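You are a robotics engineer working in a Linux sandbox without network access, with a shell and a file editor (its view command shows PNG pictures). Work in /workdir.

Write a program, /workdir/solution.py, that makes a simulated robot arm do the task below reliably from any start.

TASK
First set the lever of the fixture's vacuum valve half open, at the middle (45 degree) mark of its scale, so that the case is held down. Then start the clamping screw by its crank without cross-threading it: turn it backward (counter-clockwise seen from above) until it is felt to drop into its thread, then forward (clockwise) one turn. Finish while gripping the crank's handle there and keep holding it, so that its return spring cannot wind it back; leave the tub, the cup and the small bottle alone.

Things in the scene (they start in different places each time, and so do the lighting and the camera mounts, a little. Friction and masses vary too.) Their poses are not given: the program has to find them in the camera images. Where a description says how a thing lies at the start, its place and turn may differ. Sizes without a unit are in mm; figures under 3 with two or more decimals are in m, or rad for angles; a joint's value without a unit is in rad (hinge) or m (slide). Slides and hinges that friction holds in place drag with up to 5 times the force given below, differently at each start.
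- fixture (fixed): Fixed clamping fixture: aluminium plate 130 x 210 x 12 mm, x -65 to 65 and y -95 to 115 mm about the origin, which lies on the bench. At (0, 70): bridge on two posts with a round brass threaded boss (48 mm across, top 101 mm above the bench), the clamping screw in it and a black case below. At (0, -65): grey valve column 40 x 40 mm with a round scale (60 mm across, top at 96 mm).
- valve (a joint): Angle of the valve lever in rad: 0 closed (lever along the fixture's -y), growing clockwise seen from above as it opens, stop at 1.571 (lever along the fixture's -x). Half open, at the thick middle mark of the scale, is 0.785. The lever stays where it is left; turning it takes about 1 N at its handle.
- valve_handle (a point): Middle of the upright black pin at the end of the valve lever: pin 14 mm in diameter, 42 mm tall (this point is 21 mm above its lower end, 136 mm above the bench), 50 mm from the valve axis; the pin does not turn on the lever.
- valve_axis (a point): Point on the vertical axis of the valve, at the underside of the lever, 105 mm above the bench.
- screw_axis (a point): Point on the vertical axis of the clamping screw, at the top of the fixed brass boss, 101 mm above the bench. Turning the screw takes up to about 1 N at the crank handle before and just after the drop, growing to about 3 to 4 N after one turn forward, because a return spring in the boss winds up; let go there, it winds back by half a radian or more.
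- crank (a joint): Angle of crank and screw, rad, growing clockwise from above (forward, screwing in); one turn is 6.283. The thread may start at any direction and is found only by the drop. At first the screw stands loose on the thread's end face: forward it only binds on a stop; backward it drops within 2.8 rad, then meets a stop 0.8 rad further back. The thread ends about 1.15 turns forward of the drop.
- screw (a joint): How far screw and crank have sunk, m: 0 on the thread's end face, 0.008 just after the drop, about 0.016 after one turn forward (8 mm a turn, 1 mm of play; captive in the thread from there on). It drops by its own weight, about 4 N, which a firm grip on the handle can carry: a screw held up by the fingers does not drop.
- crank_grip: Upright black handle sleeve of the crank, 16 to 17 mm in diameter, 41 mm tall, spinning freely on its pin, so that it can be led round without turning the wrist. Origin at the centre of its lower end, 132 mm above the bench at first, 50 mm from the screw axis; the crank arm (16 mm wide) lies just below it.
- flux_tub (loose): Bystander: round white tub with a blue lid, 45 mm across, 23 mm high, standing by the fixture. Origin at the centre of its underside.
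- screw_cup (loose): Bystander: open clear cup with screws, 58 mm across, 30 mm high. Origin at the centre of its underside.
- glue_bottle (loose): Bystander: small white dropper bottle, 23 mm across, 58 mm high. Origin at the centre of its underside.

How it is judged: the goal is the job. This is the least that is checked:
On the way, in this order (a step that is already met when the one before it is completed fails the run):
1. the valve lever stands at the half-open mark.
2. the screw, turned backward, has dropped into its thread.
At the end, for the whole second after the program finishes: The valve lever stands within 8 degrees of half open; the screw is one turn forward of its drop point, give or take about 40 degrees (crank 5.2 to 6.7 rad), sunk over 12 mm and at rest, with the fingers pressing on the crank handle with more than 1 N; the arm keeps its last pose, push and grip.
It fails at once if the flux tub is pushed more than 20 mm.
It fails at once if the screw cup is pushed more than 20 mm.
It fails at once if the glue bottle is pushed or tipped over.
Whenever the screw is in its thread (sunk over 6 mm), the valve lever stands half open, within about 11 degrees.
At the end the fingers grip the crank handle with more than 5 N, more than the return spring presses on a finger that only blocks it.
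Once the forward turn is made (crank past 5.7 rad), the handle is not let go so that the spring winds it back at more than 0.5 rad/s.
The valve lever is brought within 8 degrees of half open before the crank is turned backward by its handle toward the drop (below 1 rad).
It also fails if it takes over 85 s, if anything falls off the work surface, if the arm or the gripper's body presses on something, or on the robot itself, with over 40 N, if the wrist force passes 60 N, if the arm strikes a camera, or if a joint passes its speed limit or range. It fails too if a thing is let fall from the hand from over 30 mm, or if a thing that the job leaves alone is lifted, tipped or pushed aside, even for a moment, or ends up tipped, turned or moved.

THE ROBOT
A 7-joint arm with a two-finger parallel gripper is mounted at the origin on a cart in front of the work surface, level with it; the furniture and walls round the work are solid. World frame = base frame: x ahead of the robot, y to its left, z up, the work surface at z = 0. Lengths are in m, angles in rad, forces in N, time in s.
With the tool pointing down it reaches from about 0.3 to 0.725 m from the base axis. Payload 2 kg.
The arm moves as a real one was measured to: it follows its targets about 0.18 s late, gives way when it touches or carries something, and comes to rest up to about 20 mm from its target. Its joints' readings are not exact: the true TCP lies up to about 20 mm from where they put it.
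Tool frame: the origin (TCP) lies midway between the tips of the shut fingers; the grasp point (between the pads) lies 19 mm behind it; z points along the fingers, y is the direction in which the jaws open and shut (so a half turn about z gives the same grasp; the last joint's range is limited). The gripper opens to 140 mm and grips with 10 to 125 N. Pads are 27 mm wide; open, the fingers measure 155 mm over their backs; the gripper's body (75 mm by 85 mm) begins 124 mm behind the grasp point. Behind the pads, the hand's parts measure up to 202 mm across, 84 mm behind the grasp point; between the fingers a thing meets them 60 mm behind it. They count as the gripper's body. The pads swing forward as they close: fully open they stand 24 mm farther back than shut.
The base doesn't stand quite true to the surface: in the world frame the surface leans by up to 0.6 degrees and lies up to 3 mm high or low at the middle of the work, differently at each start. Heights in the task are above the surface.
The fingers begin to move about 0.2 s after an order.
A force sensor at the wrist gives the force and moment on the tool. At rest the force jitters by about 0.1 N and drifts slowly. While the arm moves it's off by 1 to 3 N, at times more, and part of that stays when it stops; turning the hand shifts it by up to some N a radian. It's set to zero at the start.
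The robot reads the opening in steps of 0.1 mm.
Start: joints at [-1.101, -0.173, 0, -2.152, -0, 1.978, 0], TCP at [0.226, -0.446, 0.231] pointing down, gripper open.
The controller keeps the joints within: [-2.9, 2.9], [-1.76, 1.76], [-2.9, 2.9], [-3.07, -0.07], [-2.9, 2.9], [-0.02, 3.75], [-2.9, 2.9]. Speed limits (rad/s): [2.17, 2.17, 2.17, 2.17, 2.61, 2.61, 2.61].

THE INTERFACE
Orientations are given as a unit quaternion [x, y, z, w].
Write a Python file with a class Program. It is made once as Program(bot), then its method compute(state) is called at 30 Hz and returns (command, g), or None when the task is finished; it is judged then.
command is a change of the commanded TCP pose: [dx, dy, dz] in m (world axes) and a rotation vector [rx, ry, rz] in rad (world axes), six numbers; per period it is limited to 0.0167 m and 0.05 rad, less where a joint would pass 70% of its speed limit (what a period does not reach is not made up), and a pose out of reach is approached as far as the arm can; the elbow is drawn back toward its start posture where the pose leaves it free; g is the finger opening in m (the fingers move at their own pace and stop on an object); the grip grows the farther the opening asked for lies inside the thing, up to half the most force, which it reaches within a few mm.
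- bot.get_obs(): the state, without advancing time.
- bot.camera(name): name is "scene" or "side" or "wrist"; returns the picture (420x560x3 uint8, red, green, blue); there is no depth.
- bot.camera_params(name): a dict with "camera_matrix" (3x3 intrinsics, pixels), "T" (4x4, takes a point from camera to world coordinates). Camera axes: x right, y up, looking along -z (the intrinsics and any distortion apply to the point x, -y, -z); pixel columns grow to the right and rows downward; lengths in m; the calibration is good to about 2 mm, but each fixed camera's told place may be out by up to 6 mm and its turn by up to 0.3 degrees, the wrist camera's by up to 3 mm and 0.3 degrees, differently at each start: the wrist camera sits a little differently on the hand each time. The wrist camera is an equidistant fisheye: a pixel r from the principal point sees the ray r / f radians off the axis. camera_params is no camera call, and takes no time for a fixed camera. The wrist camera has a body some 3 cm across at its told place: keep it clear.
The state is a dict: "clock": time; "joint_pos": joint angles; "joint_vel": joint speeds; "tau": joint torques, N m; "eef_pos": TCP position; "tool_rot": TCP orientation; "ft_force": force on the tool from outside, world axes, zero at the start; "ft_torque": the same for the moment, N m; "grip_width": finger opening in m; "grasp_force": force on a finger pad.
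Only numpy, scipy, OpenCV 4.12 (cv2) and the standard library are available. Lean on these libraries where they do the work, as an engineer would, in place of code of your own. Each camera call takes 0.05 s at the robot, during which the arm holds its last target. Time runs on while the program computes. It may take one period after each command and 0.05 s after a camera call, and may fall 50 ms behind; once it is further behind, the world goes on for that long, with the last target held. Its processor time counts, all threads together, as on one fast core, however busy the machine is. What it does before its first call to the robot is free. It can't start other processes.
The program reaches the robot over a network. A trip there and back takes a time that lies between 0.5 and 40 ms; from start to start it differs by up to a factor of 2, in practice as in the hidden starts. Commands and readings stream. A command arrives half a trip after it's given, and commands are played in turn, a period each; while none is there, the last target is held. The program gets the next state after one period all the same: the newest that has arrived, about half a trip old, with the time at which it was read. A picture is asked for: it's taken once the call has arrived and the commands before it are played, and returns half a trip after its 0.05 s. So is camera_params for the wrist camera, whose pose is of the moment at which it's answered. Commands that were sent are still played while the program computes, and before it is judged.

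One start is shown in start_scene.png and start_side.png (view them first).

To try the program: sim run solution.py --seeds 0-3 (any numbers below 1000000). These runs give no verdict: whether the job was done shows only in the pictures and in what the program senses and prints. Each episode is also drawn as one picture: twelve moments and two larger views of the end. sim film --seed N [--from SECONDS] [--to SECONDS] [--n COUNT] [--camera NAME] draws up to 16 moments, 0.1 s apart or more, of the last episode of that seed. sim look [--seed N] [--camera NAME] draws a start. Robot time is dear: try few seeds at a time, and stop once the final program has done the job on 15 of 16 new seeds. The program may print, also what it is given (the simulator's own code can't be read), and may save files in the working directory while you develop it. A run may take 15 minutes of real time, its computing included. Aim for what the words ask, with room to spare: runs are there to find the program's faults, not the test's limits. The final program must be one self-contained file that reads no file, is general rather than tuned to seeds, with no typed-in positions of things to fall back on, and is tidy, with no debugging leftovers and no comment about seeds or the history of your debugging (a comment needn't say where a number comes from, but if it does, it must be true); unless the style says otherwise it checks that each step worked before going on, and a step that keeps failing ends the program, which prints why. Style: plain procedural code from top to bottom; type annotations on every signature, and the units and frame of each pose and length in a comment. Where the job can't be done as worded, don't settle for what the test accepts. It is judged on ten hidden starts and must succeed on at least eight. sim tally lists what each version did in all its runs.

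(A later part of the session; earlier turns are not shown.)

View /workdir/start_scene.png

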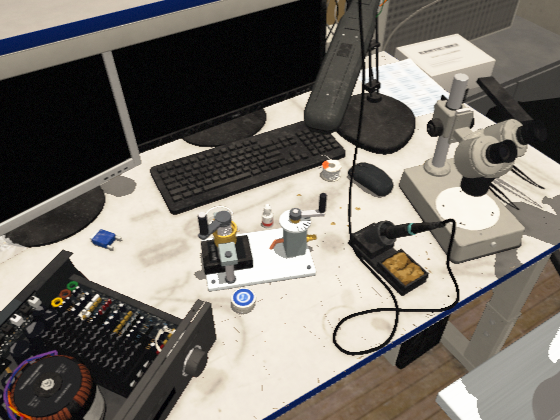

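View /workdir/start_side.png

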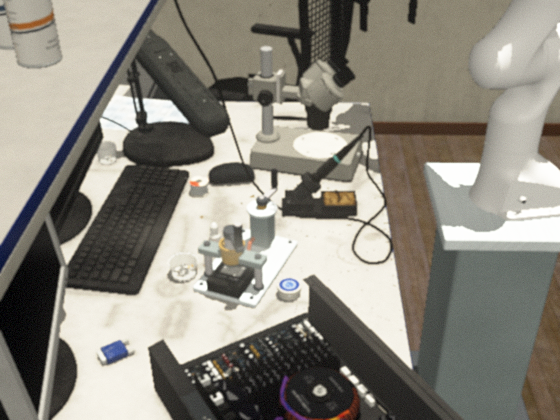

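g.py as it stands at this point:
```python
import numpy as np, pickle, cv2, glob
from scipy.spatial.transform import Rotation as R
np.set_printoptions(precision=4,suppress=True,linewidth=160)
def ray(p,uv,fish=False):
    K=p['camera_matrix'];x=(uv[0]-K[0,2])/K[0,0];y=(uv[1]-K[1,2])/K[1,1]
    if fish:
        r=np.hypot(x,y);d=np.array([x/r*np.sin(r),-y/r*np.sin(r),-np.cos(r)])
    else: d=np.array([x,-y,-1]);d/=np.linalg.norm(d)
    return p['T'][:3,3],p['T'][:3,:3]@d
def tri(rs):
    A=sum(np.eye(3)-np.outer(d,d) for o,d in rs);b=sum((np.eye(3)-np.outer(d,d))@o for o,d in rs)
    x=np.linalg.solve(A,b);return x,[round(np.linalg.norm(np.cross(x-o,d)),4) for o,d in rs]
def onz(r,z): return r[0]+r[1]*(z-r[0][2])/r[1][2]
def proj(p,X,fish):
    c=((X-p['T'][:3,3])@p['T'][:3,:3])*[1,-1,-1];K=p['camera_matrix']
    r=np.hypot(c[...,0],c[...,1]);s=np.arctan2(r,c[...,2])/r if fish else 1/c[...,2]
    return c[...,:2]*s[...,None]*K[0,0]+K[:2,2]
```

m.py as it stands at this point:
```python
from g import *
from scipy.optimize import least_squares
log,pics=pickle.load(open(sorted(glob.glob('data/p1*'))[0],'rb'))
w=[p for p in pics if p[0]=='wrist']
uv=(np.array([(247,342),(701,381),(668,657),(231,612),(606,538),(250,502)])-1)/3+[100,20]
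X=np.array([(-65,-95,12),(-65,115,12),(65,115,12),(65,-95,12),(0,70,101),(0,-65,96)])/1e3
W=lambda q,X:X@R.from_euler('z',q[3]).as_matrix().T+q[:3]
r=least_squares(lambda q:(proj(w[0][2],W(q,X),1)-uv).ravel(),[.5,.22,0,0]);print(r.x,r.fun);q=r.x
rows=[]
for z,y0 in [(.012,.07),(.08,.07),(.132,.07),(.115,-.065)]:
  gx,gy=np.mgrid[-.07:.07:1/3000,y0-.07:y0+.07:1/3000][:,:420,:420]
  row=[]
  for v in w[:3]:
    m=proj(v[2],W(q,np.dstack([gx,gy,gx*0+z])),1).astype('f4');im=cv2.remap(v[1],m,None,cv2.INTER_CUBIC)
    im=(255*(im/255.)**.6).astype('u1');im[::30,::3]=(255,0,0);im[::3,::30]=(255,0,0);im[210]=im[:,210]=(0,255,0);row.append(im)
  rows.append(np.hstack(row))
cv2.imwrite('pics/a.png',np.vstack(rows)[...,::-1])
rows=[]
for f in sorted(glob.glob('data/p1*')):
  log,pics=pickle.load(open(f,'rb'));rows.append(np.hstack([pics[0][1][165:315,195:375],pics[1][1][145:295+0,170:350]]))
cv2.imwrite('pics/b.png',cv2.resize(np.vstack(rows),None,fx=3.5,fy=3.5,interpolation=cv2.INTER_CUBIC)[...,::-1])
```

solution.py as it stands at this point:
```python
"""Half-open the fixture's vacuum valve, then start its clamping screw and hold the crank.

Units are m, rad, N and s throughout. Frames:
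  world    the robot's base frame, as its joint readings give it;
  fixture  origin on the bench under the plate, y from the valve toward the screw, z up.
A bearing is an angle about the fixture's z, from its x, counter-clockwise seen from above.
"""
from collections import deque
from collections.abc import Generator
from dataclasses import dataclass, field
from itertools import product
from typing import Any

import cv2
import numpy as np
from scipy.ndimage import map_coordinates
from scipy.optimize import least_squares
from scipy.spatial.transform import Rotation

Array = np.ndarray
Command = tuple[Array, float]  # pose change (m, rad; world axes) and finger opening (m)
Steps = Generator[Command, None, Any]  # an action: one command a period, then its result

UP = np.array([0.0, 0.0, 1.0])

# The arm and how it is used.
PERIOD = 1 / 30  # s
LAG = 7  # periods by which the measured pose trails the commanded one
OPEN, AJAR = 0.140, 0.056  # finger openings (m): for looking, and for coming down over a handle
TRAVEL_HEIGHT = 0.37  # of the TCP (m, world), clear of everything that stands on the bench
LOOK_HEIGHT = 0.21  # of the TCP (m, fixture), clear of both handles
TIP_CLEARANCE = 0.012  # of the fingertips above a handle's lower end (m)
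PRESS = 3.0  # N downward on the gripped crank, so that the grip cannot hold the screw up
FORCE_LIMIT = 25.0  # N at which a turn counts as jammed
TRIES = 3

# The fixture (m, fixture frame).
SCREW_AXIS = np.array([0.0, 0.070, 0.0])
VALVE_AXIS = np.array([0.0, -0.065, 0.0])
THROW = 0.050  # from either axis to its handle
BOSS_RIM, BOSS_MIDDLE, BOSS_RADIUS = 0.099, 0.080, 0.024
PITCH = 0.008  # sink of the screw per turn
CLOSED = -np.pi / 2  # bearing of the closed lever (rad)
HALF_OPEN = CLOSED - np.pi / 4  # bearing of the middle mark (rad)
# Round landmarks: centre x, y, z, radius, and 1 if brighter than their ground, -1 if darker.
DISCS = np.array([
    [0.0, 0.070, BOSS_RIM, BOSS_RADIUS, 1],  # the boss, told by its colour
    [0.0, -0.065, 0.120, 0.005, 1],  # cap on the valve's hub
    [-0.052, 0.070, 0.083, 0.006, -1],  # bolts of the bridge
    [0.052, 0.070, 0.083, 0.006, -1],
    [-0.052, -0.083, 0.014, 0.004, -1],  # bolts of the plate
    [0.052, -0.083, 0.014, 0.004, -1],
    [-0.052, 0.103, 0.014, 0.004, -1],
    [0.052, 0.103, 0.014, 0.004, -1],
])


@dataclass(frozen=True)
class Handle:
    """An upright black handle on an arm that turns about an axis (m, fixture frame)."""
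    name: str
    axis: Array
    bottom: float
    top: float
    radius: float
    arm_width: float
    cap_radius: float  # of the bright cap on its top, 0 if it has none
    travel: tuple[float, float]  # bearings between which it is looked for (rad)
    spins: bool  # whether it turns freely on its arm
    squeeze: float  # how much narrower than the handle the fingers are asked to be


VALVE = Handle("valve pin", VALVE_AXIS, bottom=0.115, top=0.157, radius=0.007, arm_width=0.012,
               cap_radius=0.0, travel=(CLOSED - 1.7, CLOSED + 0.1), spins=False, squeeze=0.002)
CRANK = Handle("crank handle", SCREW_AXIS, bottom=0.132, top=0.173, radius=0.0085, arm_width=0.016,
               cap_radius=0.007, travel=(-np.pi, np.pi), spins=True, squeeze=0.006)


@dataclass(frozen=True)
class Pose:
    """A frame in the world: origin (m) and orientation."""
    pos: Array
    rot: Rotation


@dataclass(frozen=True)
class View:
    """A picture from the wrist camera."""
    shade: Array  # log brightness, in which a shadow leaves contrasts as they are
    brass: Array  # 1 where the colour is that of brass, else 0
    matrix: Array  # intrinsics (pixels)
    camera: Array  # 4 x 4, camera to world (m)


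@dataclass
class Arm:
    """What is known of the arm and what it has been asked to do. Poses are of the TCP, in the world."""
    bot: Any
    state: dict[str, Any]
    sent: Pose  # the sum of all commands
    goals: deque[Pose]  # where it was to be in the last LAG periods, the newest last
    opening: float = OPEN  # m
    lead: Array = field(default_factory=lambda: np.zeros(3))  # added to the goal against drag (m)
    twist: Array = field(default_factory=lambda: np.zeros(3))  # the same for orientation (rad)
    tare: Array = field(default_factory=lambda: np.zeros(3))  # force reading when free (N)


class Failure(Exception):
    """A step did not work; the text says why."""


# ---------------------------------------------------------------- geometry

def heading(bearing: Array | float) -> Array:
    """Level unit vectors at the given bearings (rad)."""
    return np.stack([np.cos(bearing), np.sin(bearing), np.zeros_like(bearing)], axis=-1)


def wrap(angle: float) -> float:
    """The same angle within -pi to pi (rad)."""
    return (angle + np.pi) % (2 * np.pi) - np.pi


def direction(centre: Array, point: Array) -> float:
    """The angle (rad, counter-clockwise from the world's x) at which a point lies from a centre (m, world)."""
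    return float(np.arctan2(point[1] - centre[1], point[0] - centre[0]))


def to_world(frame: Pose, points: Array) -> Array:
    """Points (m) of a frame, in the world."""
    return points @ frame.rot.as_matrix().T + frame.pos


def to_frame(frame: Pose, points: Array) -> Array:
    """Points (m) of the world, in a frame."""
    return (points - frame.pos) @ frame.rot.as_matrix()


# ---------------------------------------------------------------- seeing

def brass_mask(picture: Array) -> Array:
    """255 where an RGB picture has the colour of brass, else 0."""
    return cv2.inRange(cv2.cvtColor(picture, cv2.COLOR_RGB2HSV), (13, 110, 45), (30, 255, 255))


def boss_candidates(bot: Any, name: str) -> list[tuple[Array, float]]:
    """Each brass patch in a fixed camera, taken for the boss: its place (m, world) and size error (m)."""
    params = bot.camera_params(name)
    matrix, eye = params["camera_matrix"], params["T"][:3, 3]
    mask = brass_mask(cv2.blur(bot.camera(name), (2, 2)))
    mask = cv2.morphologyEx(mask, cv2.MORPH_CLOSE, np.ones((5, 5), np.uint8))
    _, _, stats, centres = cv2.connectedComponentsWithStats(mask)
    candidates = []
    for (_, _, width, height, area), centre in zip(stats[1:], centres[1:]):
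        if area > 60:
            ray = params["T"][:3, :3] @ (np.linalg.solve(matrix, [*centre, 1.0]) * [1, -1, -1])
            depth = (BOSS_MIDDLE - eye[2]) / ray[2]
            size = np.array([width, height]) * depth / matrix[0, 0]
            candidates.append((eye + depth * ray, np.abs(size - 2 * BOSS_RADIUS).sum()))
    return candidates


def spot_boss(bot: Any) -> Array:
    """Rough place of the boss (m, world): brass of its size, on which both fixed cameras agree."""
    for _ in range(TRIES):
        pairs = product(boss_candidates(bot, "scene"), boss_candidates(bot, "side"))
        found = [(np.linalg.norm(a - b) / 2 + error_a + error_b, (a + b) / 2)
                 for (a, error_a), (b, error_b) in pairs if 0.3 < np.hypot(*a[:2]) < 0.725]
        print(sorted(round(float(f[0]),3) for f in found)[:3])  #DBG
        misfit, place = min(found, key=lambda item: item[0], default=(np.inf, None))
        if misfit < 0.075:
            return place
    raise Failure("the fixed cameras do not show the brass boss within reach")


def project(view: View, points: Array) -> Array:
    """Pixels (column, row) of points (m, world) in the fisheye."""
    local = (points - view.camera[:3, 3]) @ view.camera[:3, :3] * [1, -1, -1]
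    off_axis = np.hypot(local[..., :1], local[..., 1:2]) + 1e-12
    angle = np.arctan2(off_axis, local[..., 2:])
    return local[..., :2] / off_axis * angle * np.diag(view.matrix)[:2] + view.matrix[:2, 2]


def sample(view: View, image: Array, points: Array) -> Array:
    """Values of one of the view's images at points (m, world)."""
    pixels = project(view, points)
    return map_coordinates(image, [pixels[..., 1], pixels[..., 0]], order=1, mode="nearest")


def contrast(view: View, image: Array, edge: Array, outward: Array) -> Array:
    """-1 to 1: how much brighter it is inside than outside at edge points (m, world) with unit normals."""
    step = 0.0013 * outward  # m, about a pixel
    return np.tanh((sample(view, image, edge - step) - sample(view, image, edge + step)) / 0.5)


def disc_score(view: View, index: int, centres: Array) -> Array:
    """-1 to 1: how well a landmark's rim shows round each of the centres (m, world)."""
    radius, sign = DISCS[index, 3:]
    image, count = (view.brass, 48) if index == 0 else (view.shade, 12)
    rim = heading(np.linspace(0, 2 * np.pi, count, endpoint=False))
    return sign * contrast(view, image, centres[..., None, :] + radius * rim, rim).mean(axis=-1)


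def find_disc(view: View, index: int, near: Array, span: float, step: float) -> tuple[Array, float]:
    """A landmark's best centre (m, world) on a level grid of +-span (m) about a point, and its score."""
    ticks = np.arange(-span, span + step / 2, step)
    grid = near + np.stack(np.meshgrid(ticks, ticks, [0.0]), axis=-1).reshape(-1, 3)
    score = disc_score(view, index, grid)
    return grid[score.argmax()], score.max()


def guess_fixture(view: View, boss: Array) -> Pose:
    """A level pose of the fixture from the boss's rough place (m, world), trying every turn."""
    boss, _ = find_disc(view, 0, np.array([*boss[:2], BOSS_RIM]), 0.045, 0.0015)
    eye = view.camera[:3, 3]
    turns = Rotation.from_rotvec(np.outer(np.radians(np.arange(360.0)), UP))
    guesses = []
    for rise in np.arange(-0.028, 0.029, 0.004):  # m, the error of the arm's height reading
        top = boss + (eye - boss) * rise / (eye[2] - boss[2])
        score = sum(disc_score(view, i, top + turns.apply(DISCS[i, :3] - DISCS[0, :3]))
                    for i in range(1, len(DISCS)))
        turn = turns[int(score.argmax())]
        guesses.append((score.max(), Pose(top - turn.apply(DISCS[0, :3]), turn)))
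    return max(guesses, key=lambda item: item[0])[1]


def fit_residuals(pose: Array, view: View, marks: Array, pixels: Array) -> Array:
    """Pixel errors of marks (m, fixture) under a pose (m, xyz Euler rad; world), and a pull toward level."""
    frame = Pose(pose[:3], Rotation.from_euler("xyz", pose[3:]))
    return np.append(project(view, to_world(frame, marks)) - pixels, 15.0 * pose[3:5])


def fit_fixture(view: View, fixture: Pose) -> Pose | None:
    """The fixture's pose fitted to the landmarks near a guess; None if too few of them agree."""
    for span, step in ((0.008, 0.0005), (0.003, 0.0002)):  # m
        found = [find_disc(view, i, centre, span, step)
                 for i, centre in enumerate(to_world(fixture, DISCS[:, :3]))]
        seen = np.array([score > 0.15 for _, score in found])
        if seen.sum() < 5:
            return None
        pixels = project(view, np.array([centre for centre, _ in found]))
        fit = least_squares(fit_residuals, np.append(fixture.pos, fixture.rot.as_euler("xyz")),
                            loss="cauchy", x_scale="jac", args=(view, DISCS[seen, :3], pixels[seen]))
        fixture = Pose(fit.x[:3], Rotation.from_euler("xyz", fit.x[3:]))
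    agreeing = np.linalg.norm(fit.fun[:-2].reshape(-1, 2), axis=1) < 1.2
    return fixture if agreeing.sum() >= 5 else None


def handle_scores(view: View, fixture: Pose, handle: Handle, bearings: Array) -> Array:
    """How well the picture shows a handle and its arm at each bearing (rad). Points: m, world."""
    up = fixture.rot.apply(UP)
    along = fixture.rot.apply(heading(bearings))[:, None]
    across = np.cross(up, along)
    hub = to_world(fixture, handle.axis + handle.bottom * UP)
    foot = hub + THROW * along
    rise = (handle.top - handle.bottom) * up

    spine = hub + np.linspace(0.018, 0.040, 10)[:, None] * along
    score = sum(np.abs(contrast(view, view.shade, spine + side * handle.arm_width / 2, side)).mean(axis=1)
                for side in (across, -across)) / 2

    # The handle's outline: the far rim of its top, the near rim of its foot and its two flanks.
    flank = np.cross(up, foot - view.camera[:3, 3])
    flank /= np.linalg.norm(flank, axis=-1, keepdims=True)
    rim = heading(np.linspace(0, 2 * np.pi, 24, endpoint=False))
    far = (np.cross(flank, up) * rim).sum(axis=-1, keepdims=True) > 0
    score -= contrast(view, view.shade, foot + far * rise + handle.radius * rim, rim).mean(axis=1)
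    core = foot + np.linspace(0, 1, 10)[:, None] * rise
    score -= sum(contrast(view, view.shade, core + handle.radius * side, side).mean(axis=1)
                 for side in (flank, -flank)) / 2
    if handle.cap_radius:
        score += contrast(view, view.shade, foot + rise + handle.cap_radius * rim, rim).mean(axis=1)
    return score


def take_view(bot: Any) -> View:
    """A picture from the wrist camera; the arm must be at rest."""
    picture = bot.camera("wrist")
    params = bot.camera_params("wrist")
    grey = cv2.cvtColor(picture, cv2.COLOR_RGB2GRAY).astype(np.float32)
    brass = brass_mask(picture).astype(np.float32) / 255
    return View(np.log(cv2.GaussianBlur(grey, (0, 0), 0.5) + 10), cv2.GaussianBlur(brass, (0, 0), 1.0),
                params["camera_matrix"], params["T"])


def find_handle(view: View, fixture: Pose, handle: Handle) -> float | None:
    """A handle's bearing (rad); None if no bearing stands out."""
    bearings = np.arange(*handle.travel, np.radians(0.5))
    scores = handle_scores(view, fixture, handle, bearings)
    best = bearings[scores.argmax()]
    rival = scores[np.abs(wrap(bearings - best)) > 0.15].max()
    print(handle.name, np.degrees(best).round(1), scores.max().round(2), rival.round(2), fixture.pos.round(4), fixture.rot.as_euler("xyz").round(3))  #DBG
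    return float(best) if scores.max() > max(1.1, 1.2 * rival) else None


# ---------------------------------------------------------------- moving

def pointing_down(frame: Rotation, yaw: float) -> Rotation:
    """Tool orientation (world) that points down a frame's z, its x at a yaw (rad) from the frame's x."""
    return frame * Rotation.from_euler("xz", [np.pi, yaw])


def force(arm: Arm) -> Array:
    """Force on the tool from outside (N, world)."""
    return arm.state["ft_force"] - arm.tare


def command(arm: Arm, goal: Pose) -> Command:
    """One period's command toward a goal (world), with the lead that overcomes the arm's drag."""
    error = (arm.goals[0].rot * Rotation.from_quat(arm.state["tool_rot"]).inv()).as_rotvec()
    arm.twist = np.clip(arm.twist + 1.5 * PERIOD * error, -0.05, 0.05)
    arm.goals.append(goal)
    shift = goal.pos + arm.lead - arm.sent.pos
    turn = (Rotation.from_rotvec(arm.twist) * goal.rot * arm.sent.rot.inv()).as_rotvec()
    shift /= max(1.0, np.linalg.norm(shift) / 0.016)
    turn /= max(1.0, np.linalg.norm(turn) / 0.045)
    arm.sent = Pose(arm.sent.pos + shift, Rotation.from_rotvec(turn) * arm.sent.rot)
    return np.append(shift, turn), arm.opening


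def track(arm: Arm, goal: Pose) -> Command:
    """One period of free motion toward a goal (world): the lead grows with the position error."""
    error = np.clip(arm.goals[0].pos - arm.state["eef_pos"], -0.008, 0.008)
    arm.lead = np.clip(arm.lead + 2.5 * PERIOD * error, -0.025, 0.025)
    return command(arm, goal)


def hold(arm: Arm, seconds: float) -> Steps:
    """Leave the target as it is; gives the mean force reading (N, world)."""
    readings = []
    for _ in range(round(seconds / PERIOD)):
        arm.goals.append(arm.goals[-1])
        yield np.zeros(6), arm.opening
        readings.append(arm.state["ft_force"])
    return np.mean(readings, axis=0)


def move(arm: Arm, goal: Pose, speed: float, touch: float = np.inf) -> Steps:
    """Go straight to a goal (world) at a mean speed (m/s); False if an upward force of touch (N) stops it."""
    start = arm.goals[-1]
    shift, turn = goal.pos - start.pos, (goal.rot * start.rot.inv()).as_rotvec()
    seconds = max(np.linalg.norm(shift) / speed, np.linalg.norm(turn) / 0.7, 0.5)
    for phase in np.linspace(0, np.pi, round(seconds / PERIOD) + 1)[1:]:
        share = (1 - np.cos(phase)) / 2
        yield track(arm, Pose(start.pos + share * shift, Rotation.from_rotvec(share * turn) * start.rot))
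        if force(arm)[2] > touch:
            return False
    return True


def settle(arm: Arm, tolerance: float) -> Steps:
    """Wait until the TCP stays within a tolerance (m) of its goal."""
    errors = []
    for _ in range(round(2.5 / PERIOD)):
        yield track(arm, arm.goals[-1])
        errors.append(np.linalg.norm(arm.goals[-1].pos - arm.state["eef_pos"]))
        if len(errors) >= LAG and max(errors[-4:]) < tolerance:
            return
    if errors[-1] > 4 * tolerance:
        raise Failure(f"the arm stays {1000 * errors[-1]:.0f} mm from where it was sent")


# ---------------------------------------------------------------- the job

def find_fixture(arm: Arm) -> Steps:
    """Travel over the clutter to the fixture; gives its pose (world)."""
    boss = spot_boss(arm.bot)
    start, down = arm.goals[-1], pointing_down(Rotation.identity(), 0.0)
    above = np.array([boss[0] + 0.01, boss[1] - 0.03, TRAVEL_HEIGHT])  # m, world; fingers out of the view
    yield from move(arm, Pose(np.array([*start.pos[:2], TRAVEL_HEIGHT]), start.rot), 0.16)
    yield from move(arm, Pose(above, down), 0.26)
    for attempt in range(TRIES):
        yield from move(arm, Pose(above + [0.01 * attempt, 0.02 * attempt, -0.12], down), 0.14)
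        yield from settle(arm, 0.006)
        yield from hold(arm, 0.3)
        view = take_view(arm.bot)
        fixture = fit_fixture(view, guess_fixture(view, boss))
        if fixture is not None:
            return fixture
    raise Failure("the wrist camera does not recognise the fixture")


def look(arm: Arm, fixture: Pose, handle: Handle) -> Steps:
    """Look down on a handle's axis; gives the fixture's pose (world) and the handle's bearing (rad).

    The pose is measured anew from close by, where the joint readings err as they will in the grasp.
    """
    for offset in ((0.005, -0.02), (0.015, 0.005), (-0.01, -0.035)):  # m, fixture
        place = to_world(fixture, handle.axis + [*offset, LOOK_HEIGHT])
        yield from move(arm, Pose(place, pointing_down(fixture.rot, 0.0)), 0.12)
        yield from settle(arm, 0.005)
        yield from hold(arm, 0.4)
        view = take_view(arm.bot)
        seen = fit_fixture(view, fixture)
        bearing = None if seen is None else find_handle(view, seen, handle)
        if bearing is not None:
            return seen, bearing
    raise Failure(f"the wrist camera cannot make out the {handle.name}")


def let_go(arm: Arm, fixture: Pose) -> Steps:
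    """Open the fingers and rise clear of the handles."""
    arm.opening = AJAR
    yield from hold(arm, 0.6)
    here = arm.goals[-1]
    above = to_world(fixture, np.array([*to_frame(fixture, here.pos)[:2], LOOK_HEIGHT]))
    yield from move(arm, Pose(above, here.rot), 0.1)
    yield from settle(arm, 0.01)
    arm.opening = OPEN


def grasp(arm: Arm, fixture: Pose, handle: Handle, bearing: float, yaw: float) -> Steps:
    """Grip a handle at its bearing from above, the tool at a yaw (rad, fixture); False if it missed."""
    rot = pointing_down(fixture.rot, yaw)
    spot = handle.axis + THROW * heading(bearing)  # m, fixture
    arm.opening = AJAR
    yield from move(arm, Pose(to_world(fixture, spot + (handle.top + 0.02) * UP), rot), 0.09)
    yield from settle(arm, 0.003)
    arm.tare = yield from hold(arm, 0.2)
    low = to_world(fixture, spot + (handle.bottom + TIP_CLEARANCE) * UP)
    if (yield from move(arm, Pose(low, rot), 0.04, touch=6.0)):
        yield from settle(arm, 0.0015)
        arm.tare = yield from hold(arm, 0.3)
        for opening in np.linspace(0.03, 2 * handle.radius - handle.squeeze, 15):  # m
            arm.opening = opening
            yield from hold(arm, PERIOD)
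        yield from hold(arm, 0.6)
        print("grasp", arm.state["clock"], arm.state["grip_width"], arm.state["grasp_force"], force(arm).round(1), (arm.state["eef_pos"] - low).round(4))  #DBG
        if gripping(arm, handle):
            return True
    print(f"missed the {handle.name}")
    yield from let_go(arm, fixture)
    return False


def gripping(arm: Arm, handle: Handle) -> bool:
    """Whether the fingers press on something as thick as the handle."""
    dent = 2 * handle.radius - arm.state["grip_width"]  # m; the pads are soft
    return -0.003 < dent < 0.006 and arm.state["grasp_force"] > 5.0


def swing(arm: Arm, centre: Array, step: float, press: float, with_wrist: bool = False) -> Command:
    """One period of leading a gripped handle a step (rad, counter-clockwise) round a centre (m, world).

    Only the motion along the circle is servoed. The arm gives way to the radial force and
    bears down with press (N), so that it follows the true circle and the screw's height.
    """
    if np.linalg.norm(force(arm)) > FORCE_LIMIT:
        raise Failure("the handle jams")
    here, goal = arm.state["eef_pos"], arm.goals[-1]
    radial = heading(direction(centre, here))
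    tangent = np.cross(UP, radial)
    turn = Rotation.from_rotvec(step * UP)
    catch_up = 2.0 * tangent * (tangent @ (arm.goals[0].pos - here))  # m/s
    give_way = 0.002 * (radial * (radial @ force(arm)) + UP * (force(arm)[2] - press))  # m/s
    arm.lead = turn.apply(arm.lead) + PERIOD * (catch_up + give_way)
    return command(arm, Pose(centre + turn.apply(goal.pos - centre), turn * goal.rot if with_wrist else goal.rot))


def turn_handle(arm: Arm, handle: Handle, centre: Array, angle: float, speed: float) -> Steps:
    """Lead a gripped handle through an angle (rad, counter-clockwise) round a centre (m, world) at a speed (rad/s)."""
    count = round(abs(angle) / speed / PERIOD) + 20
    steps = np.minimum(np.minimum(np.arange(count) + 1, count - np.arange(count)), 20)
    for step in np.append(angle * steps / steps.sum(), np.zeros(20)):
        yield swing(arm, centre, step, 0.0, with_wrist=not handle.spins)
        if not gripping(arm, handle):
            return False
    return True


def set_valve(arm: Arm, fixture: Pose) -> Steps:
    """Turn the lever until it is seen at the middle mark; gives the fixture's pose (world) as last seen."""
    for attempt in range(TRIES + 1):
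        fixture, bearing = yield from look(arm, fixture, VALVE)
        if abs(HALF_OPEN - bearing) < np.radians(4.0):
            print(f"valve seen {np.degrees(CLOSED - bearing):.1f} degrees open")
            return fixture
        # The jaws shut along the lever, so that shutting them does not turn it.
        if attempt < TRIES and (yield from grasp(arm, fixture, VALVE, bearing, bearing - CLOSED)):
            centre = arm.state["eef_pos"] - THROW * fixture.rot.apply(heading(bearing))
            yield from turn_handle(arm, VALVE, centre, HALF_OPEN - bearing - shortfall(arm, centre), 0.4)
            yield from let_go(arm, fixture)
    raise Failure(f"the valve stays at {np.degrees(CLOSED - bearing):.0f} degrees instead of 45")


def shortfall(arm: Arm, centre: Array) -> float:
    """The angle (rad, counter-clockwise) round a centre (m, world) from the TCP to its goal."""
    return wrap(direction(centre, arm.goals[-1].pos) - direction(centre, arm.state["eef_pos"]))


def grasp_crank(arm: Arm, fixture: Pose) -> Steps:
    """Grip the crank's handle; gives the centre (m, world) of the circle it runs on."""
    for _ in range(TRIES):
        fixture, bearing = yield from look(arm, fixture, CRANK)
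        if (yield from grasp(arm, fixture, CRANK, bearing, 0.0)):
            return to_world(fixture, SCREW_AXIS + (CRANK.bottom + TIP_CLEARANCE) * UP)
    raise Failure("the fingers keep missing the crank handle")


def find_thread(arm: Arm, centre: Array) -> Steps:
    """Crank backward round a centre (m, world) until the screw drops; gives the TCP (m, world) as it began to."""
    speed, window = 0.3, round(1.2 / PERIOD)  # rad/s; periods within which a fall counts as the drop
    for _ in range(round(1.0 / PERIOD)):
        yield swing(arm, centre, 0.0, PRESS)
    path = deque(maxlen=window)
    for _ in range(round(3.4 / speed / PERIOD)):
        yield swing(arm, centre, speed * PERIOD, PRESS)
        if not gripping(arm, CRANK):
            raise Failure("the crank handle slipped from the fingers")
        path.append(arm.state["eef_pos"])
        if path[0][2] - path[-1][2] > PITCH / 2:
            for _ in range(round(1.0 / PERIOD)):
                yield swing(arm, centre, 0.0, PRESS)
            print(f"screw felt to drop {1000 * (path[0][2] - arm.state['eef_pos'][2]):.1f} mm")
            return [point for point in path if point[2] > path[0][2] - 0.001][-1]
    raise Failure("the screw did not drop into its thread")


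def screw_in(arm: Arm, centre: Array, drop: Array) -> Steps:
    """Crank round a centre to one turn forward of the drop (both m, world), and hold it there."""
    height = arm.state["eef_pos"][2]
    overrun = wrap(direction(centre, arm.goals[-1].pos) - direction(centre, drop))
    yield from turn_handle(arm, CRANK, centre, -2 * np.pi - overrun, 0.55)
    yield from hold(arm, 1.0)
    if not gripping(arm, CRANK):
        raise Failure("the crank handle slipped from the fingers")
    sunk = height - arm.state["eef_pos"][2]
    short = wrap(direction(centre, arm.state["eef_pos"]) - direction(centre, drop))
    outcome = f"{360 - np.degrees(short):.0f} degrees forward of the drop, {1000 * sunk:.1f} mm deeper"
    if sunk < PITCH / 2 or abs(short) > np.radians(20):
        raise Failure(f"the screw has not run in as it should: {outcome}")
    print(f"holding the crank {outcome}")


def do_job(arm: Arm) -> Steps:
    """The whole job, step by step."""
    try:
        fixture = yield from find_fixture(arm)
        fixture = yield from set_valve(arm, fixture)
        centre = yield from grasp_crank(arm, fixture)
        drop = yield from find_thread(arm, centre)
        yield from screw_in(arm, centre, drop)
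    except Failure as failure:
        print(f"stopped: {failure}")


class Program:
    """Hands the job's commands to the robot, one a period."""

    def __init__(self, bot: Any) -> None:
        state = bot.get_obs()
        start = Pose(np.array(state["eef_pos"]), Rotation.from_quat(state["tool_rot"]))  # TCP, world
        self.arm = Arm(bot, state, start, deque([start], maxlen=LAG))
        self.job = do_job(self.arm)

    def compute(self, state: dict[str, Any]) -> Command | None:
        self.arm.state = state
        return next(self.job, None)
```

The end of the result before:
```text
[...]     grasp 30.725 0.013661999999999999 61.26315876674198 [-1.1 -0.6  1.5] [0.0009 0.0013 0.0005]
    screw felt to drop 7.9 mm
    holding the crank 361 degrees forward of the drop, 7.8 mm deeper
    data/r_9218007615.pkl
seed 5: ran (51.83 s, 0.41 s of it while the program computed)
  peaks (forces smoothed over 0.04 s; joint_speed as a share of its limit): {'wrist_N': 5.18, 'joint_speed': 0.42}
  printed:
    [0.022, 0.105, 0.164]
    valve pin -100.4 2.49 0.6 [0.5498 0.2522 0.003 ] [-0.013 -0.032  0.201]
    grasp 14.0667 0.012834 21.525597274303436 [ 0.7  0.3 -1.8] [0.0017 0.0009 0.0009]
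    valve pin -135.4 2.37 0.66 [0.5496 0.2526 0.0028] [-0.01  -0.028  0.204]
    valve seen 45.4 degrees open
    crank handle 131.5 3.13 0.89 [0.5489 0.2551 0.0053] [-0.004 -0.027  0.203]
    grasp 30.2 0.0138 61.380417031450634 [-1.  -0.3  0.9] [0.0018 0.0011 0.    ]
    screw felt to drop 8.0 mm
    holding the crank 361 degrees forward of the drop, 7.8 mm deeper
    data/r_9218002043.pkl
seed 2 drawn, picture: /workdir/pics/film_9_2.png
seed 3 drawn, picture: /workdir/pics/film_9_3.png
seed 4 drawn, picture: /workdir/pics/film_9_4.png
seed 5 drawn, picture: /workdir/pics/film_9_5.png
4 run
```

```bash
cd /workdir; for s in $(seq 10 29); do sim look --seed $s --camera side >/dev/null; done; python3 -c "
from g import *
fs=sorted(glob.glob('pics/look_*'),key=lambda f:int(f[10:-4]))[-20:]
ims=[cv2.resize(cv2.imread(f)[90:320,160:370],None,fx=1.5,fy=1.5) for f in fs]
for i,m in enumerate(ims): cv2.putText(m,str(i+10),(5,25),0,.8,(0,0,255),2)
cv2.imwrite('pics/b.png',np.vstack([np.hstack(ims[i:i+5]) for i in range(0,20,5)]))
rows=[]
for f in ['9218009039','9218002043','9218007615']:
  log,pics,par=pickle.load(open('data/r_%s.pkl'%f,'rb'));row=[]
  for i in (2,4,5):
    im=pics[i][1].copy();u=proj(par[i][1],np.array([.617,.082,.205]),1);cv2.circle(im,tuple(int(x) for x in u),5,(255,0,0),2);row.append(im)
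  rows.append(np.hstack(row))
cv2.imwrite('pics/a.png',np.vstack(rows)[...,::-1])
"; sim film --seed 5 --from 5 --to 23 --n 12 --camera side
```

View /workdir/pics/a.png

View /workdir/pics/b.png

```text
picture: /workdir/pics/part_0_5.png
```

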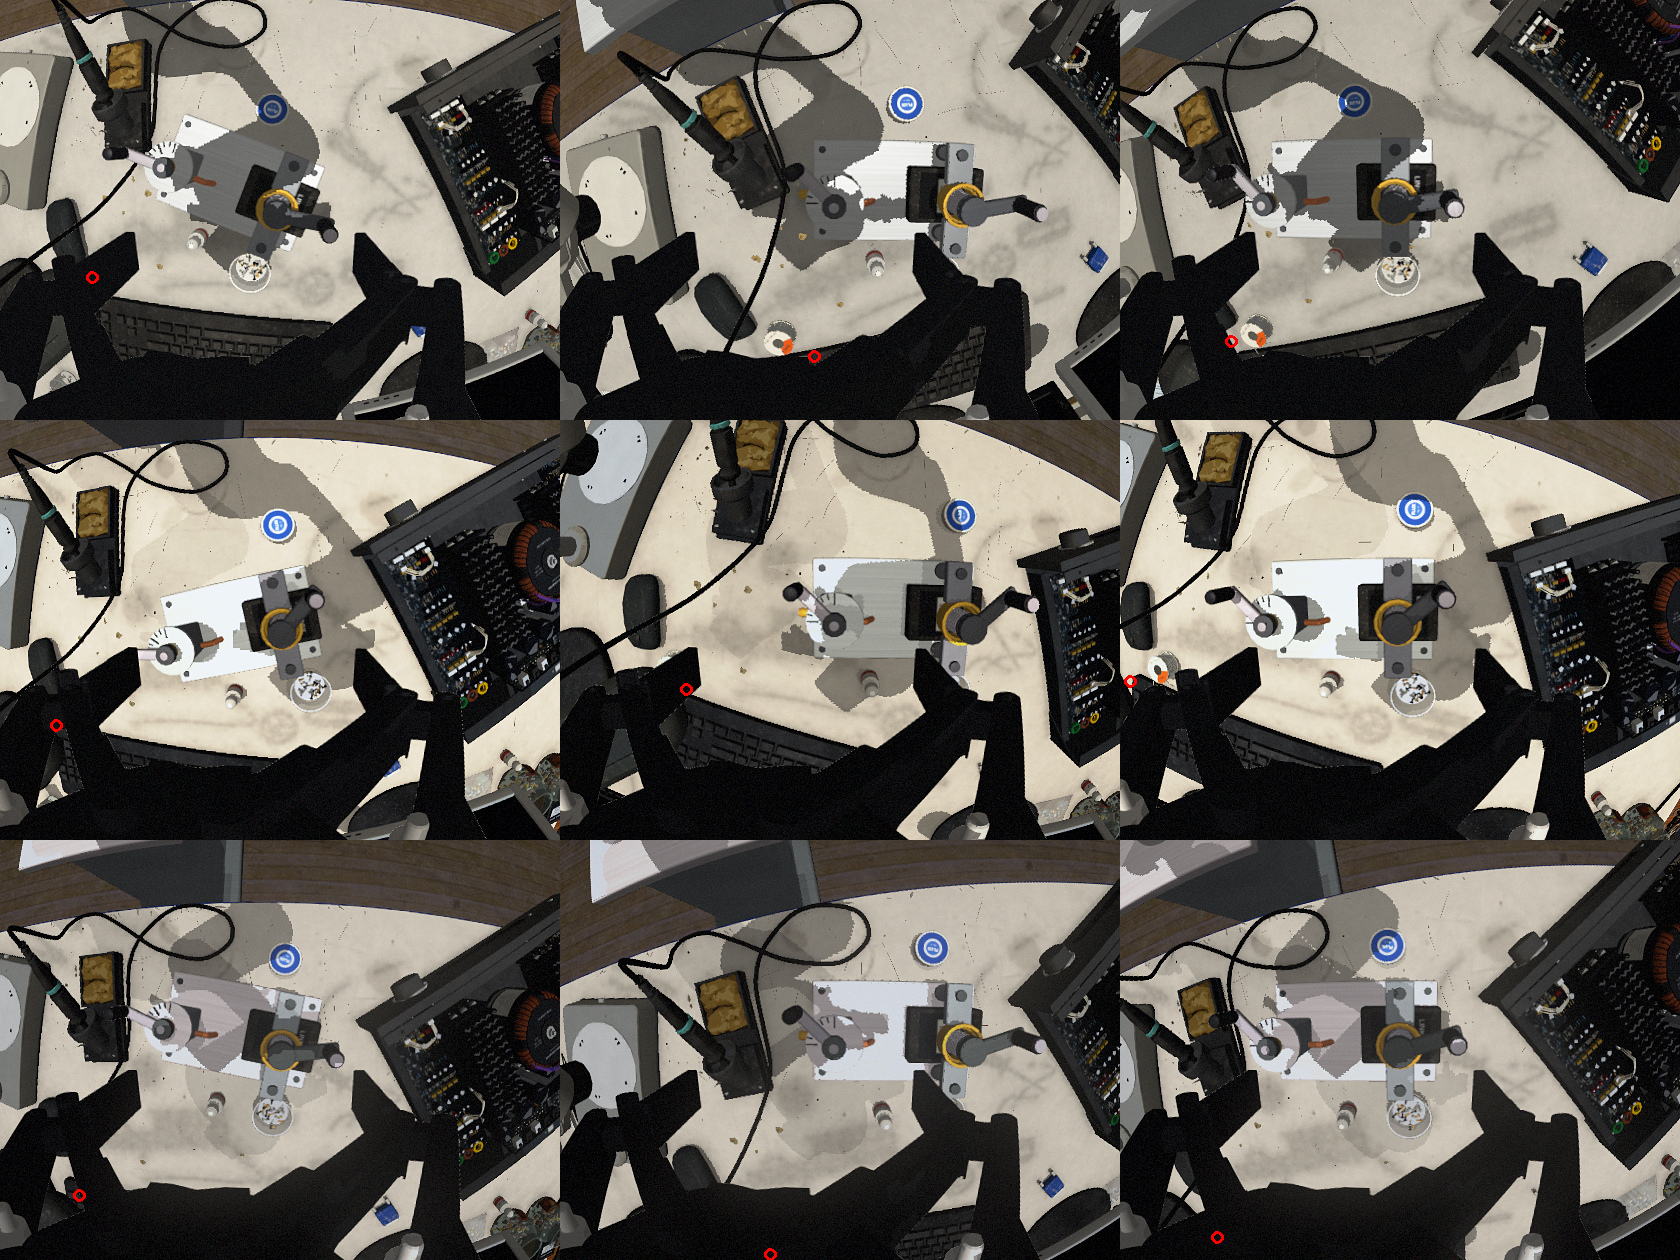

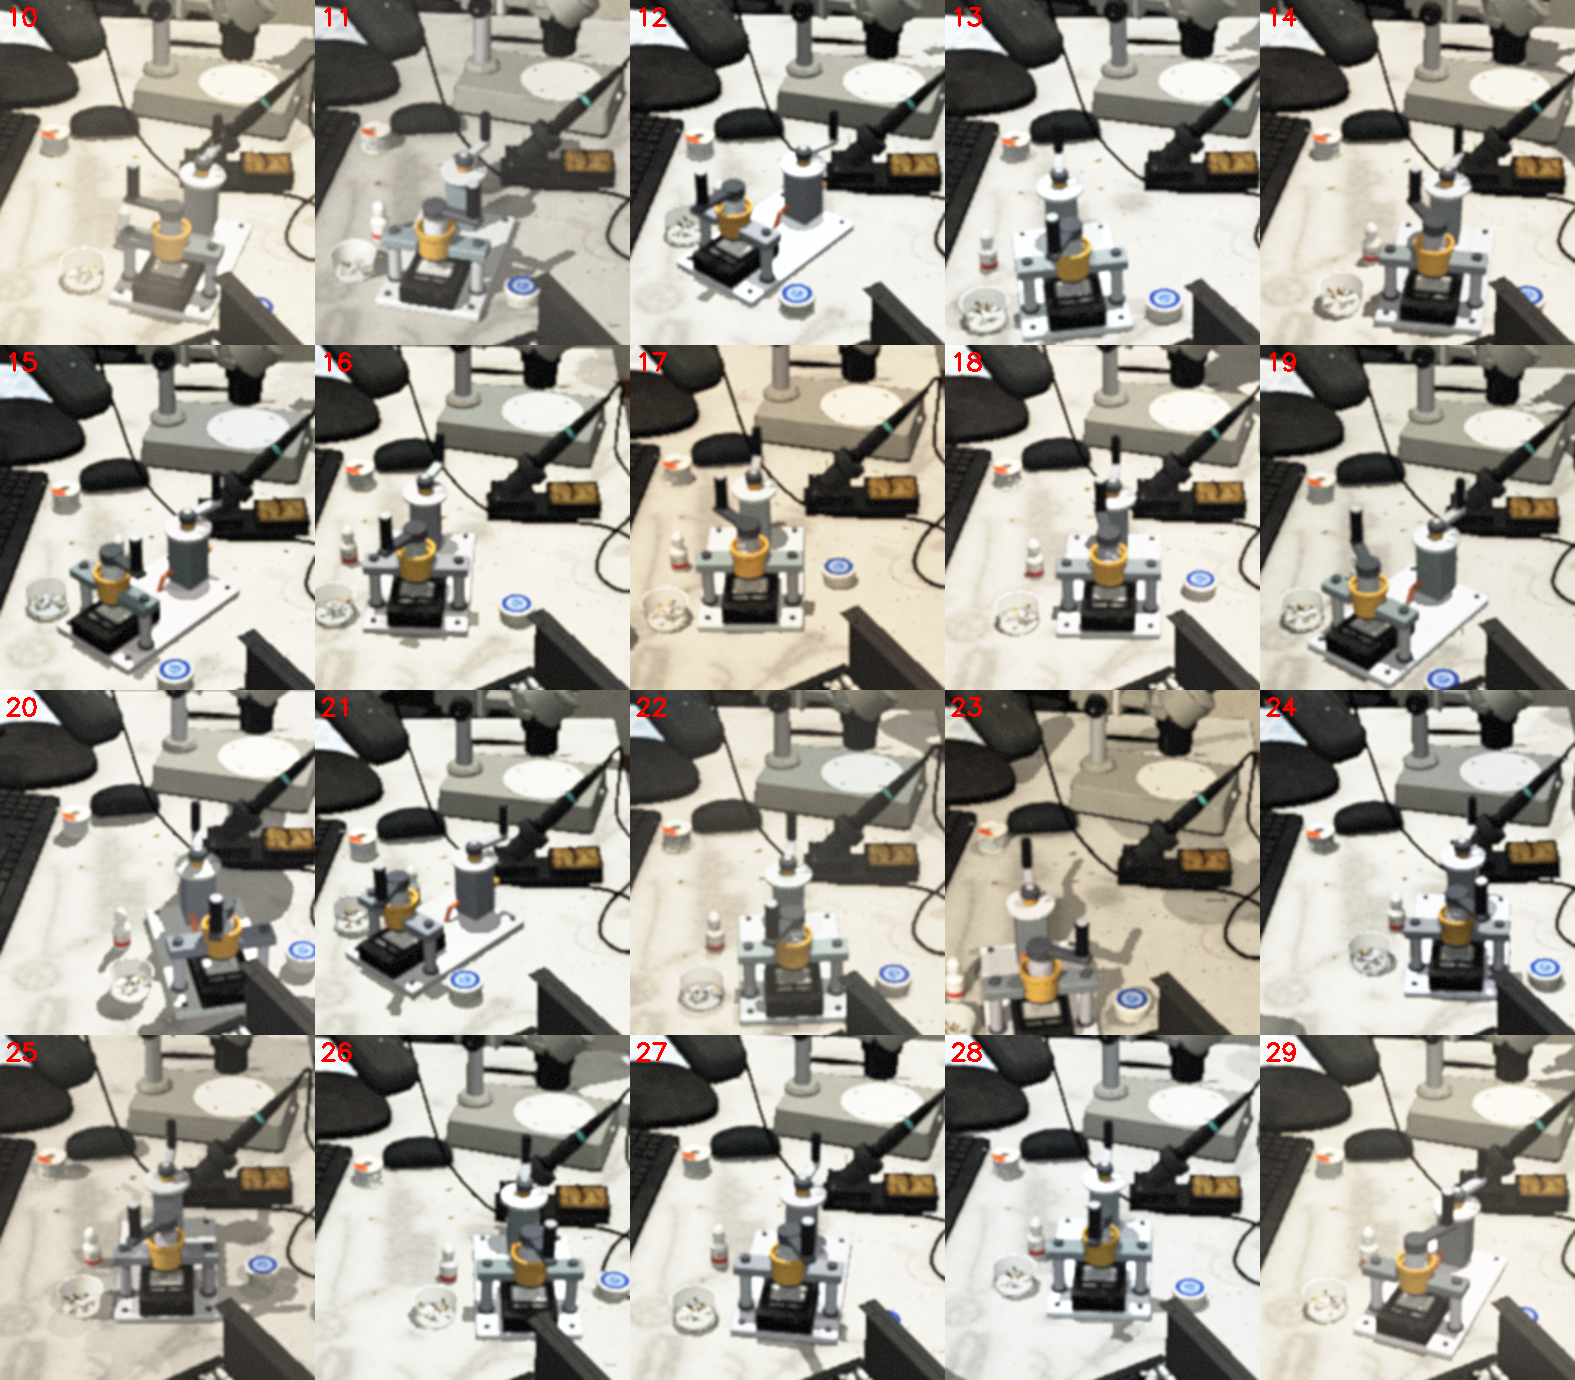

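```bash
cd /workdir; python3 - <<'E'
import re
s=open('solution.py').read()
s=''.join(l for l in s.splitlines(True) if '#DBG' not in l)
def rep(a,b):
    global s
    assert a in s,a
    s=s.replace(a,b)
def before(f,g):
    global s
    m=re.search(r'def %s\(.*?\n\n\n'%f,s,re.S).group(0);s=s.replace(m,'');s=s.replace('def %s('%g,m+'def %s('%g)
before('gripping','grasp');before('shortfall','swing')
rep('def wrap(angle: float) -> float:','def wrap(angle: Array | float) -> Array | float:')
rep('''            print(f"screw felt to drop {1000 * (path[0][2] - arm.state['eef_pos'][2]):.1f} mm")
''','''            fall = path[0][2] - arm.state["eef_pos"][2]  # m
            if fall < 0.75 * PITCH:
                raise Failure(f"the screw dropped only {1000 * fall:.1f} mm")
            print(f"screw felt to drop {1000 * fall:.1f} mm")
''')
rep('''    """Lead a gripped handle through an angle (rad, counter-clockwise) round a centre (m, world) at a speed (rad/s)."""
    count = round(abs(angle) / speed / PERIOD) + 20
    steps = np.minimum(np.minimum(np.arange(count) + 1, count - np.arange(count)), 20)
    for step in np.append(angle * steps / steps.sum(), np.zeros(20)):
        yield swing(arm, centre, step, 0.0, with_wrist=not handle.spins)
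        if not gripping(arm, handle):
            return False
    return True
''','''    """Lead a gripped handle through an angle (rad, counter-clockwise) round a centre (m, world).

    The speed (rad/s) is ramped up and down. The turn ends early if the grip is lost.
    """
    ramp = 20  # periods
    count = round(abs(angle) / speed / PERIOD) + ramp
    steps = np.minimum(np.minimum(np.arange(count) + 1, count - np.arange(count)), ramp)
    for step in np.append(angle * steps / steps.sum(), np.zeros(ramp)):
        yield swing(arm, centre, step, 0.0, with_wrist=not handle.spins)
        if not gripping(arm, handle):
            return
''')
rep('''    return command(arm, Pose(centre + turn.apply(goal.pos - centre), turn * goal.rot if with_wrist else goal.rot))''','''    rot = turn * goal.rot if with_wrist else goal.rot
    return command(arm, Pose(centre + turn.apply(goal.pos - centre), rot))''')
rep('BOSS_RIM, BOSS_MIDDLE, BOSS_RADIUS = 0.099, 0.080, 0.024','BOSS_RIM, BOSS_MIDDLE = 0.099, 0.080  # heights of the boss as the cameras see it\nBOSS_RADIUS = 0.024')
rep('# sink of the screw per turn','# sink of the screw per turn, and the depth of its drop')
rep('# Round landmarks: centre x, y, z, radius, and 1 if brighter than their ground, -1 if darker.','# Round landmarks: centre x, y, z and radius (m, fixture); 1 if brighter than their ground, -1 if darker.')
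rep('''    yield from move(arm, Pose(np.array([*start.pos[:2], TRAVEL_HEIGHT]), start.rot), 0.16)''','''    yield from move(arm, Pose(np.array([*start.pos[:2], TRAVEL_HEIGHT]), start.rot), 0.16)''')
rep('''        yield from move(arm, Pose(above + [0.01 * attempt, 0.02 * attempt, -0.12], down), 0.14)''','''        place = above + [0.01 * attempt, 0.02 * attempt, -0.12]  # m, world
        yield from move(arm, Pose(place, down), 0.14)''')
for a,c in [('handle.axis + [*offset, LOOK_HEIGHT])','m, world'),('    here = arm.goals[-1]','TCP, world'),('[:2], LOOK_HEIGHT]))','m, world'),('(handle.bottom + TIP_CLEARANCE) * UP)','m, world'),('arm.state["eef_pos"], arm.goals[-1]','TCP (m, world)'),('deque(maxlen=window)','recent TCP positions (m, world)'),('height = arm.state["eef_pos"][2]','m, world'),('THROW * fixture.rot.apply(heading(bearing))','m, world'),('height - arm.state["eef_pos"][2]','m'),('- direction(centre, drop))','rad'),('    eye = view.camera[:3, 3]','m, world'),('(eye[2] - boss[2])','m, world'),('+ arm.lead - arm.sent.pos','m, world'),('    start = arm.goals[-1]','TCP, world'),('params["camera_matrix"], params["T"][:3, 3]','pixels; m, world'),('spot_boss(arm.bot)','m, world'),('-0.008, 0.008)','m, world')]:
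    rep(a+'\n',a+'  # '+c+'\n')
open('solution.py','w').write(s)
E
awk 'length>112' solution.py; wc -l solution.py; sim run solution.py --seeds 17-23
```

```text
    """Crank backward round a centre (m, world) until the screw drops; gives the TCP (m, world) as it began to."""
564 solution.py
seed 17: ran (53.31 s, 0.38 s of it while the program computed)
  peaks (forces smoothed over 0.04 s; joint_speed as a share of its limit): {'wrist_N': 4.61, 'joint_speed': 0.41}
  printed:
    valve seen 43.4 degrees open
    screw felt to drop 7.7 mm
    holding the crank 361 degrees forward of the drop, 7.8 mm deeper
seed 18: ran (54.83 s, 0.37 s of it while the program computed)
  peaks (forces smoothed over 0.04 s; joint_speed as a share of its limit): {'wrist_N': 5.28, 'joint_speed': 0.43}
  printed:
    valve seen 44.9 degrees open
    screw felt to drop 7.9 mm
    holding the crank 360 degrees forward of the drop, 7.7 mm deeper
seed 19: ran (53.94 s, 0.47 s of it while the program computed)
  peaks (forces smoothed over 0.04 s; joint_speed as a share of its limit): {'wrist_N': 7.39, 'joint_speed': 0.51}
  printed:
    valve seen 46.4 degrees open
    screw felt to drop 7.4 mm
    holding the crank 361 degrees forward of the drop, 7.9 mm deeper
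seed 20: ran (60.98 s, 0.63 s of it while the program computed)
  peaks (forces smoothed over 0.04 s; joint_speed as a share of its limit): {'wrist_N': 5.09, 'joint_speed': 0.41}
  printed:
    valve seen 44.9 degrees open
    screw felt to drop 7.5 mm
    holding the crank 362 degrees forward of the drop, 8.2 mm deeper
seed 21: ran (56.53 s, 0.38 s of it while the program computed)
  peaks (forces smoothed over 0.04 s; joint_speed as a share of its limit): {'wrist_N': 7.31, 'joint_speed': 0.46}
  printed:
    valve seen 44.9 degrees open
    screw felt to drop 7.6 mm
    holding the crank 360 degrees forward of the drop, 8.0 mm deeper
seed 22: ran (52.22 s, 0.37 s of it while the program computed)
  peaks (forces smoothed over 0.04 s; joint_speed as a share of its limit): {'wrist_N': 4.9, 'joint_speed': 0.41}
  printed:
    valve seen 42.9 degrees open
    screw felt to drop 7.8 mm
    holding the crank 362 degrees forward of the drop, 7.9 mm deeper
seed 23: ran (54.33 s, 0.36 s of it while the program computed)
  peaks (forces smoothed over 0.04 s; joint_speed as a share of its limit): {'wrist_N': 5.57, 'joint_speed': 0.6}
  printed:
    valve seen 43.9 degrees open
    screw felt to drop 7.4 mm
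    holding the crank 360 degrees forward of the drop, 8.1 mm deeper
seed 17 drawn, picture: /workdir/pics/film_16_17.png
seed 18 drawn, picture: /workdir/pics/film_16_18.png
seed 19 drawn, picture: /workdir/pics/film_16_19.png
seed 20 drawn, picture: /workdir/pics/film_16_20.png
seed 21 drawn, picture: /workdir/pics/film_16_21.png
seed 22 drawn, picture: /workdir/pics/film_16_22.png
seed 23 drawn, picture: /workdir/pics/film_16_23.png
7 run
```

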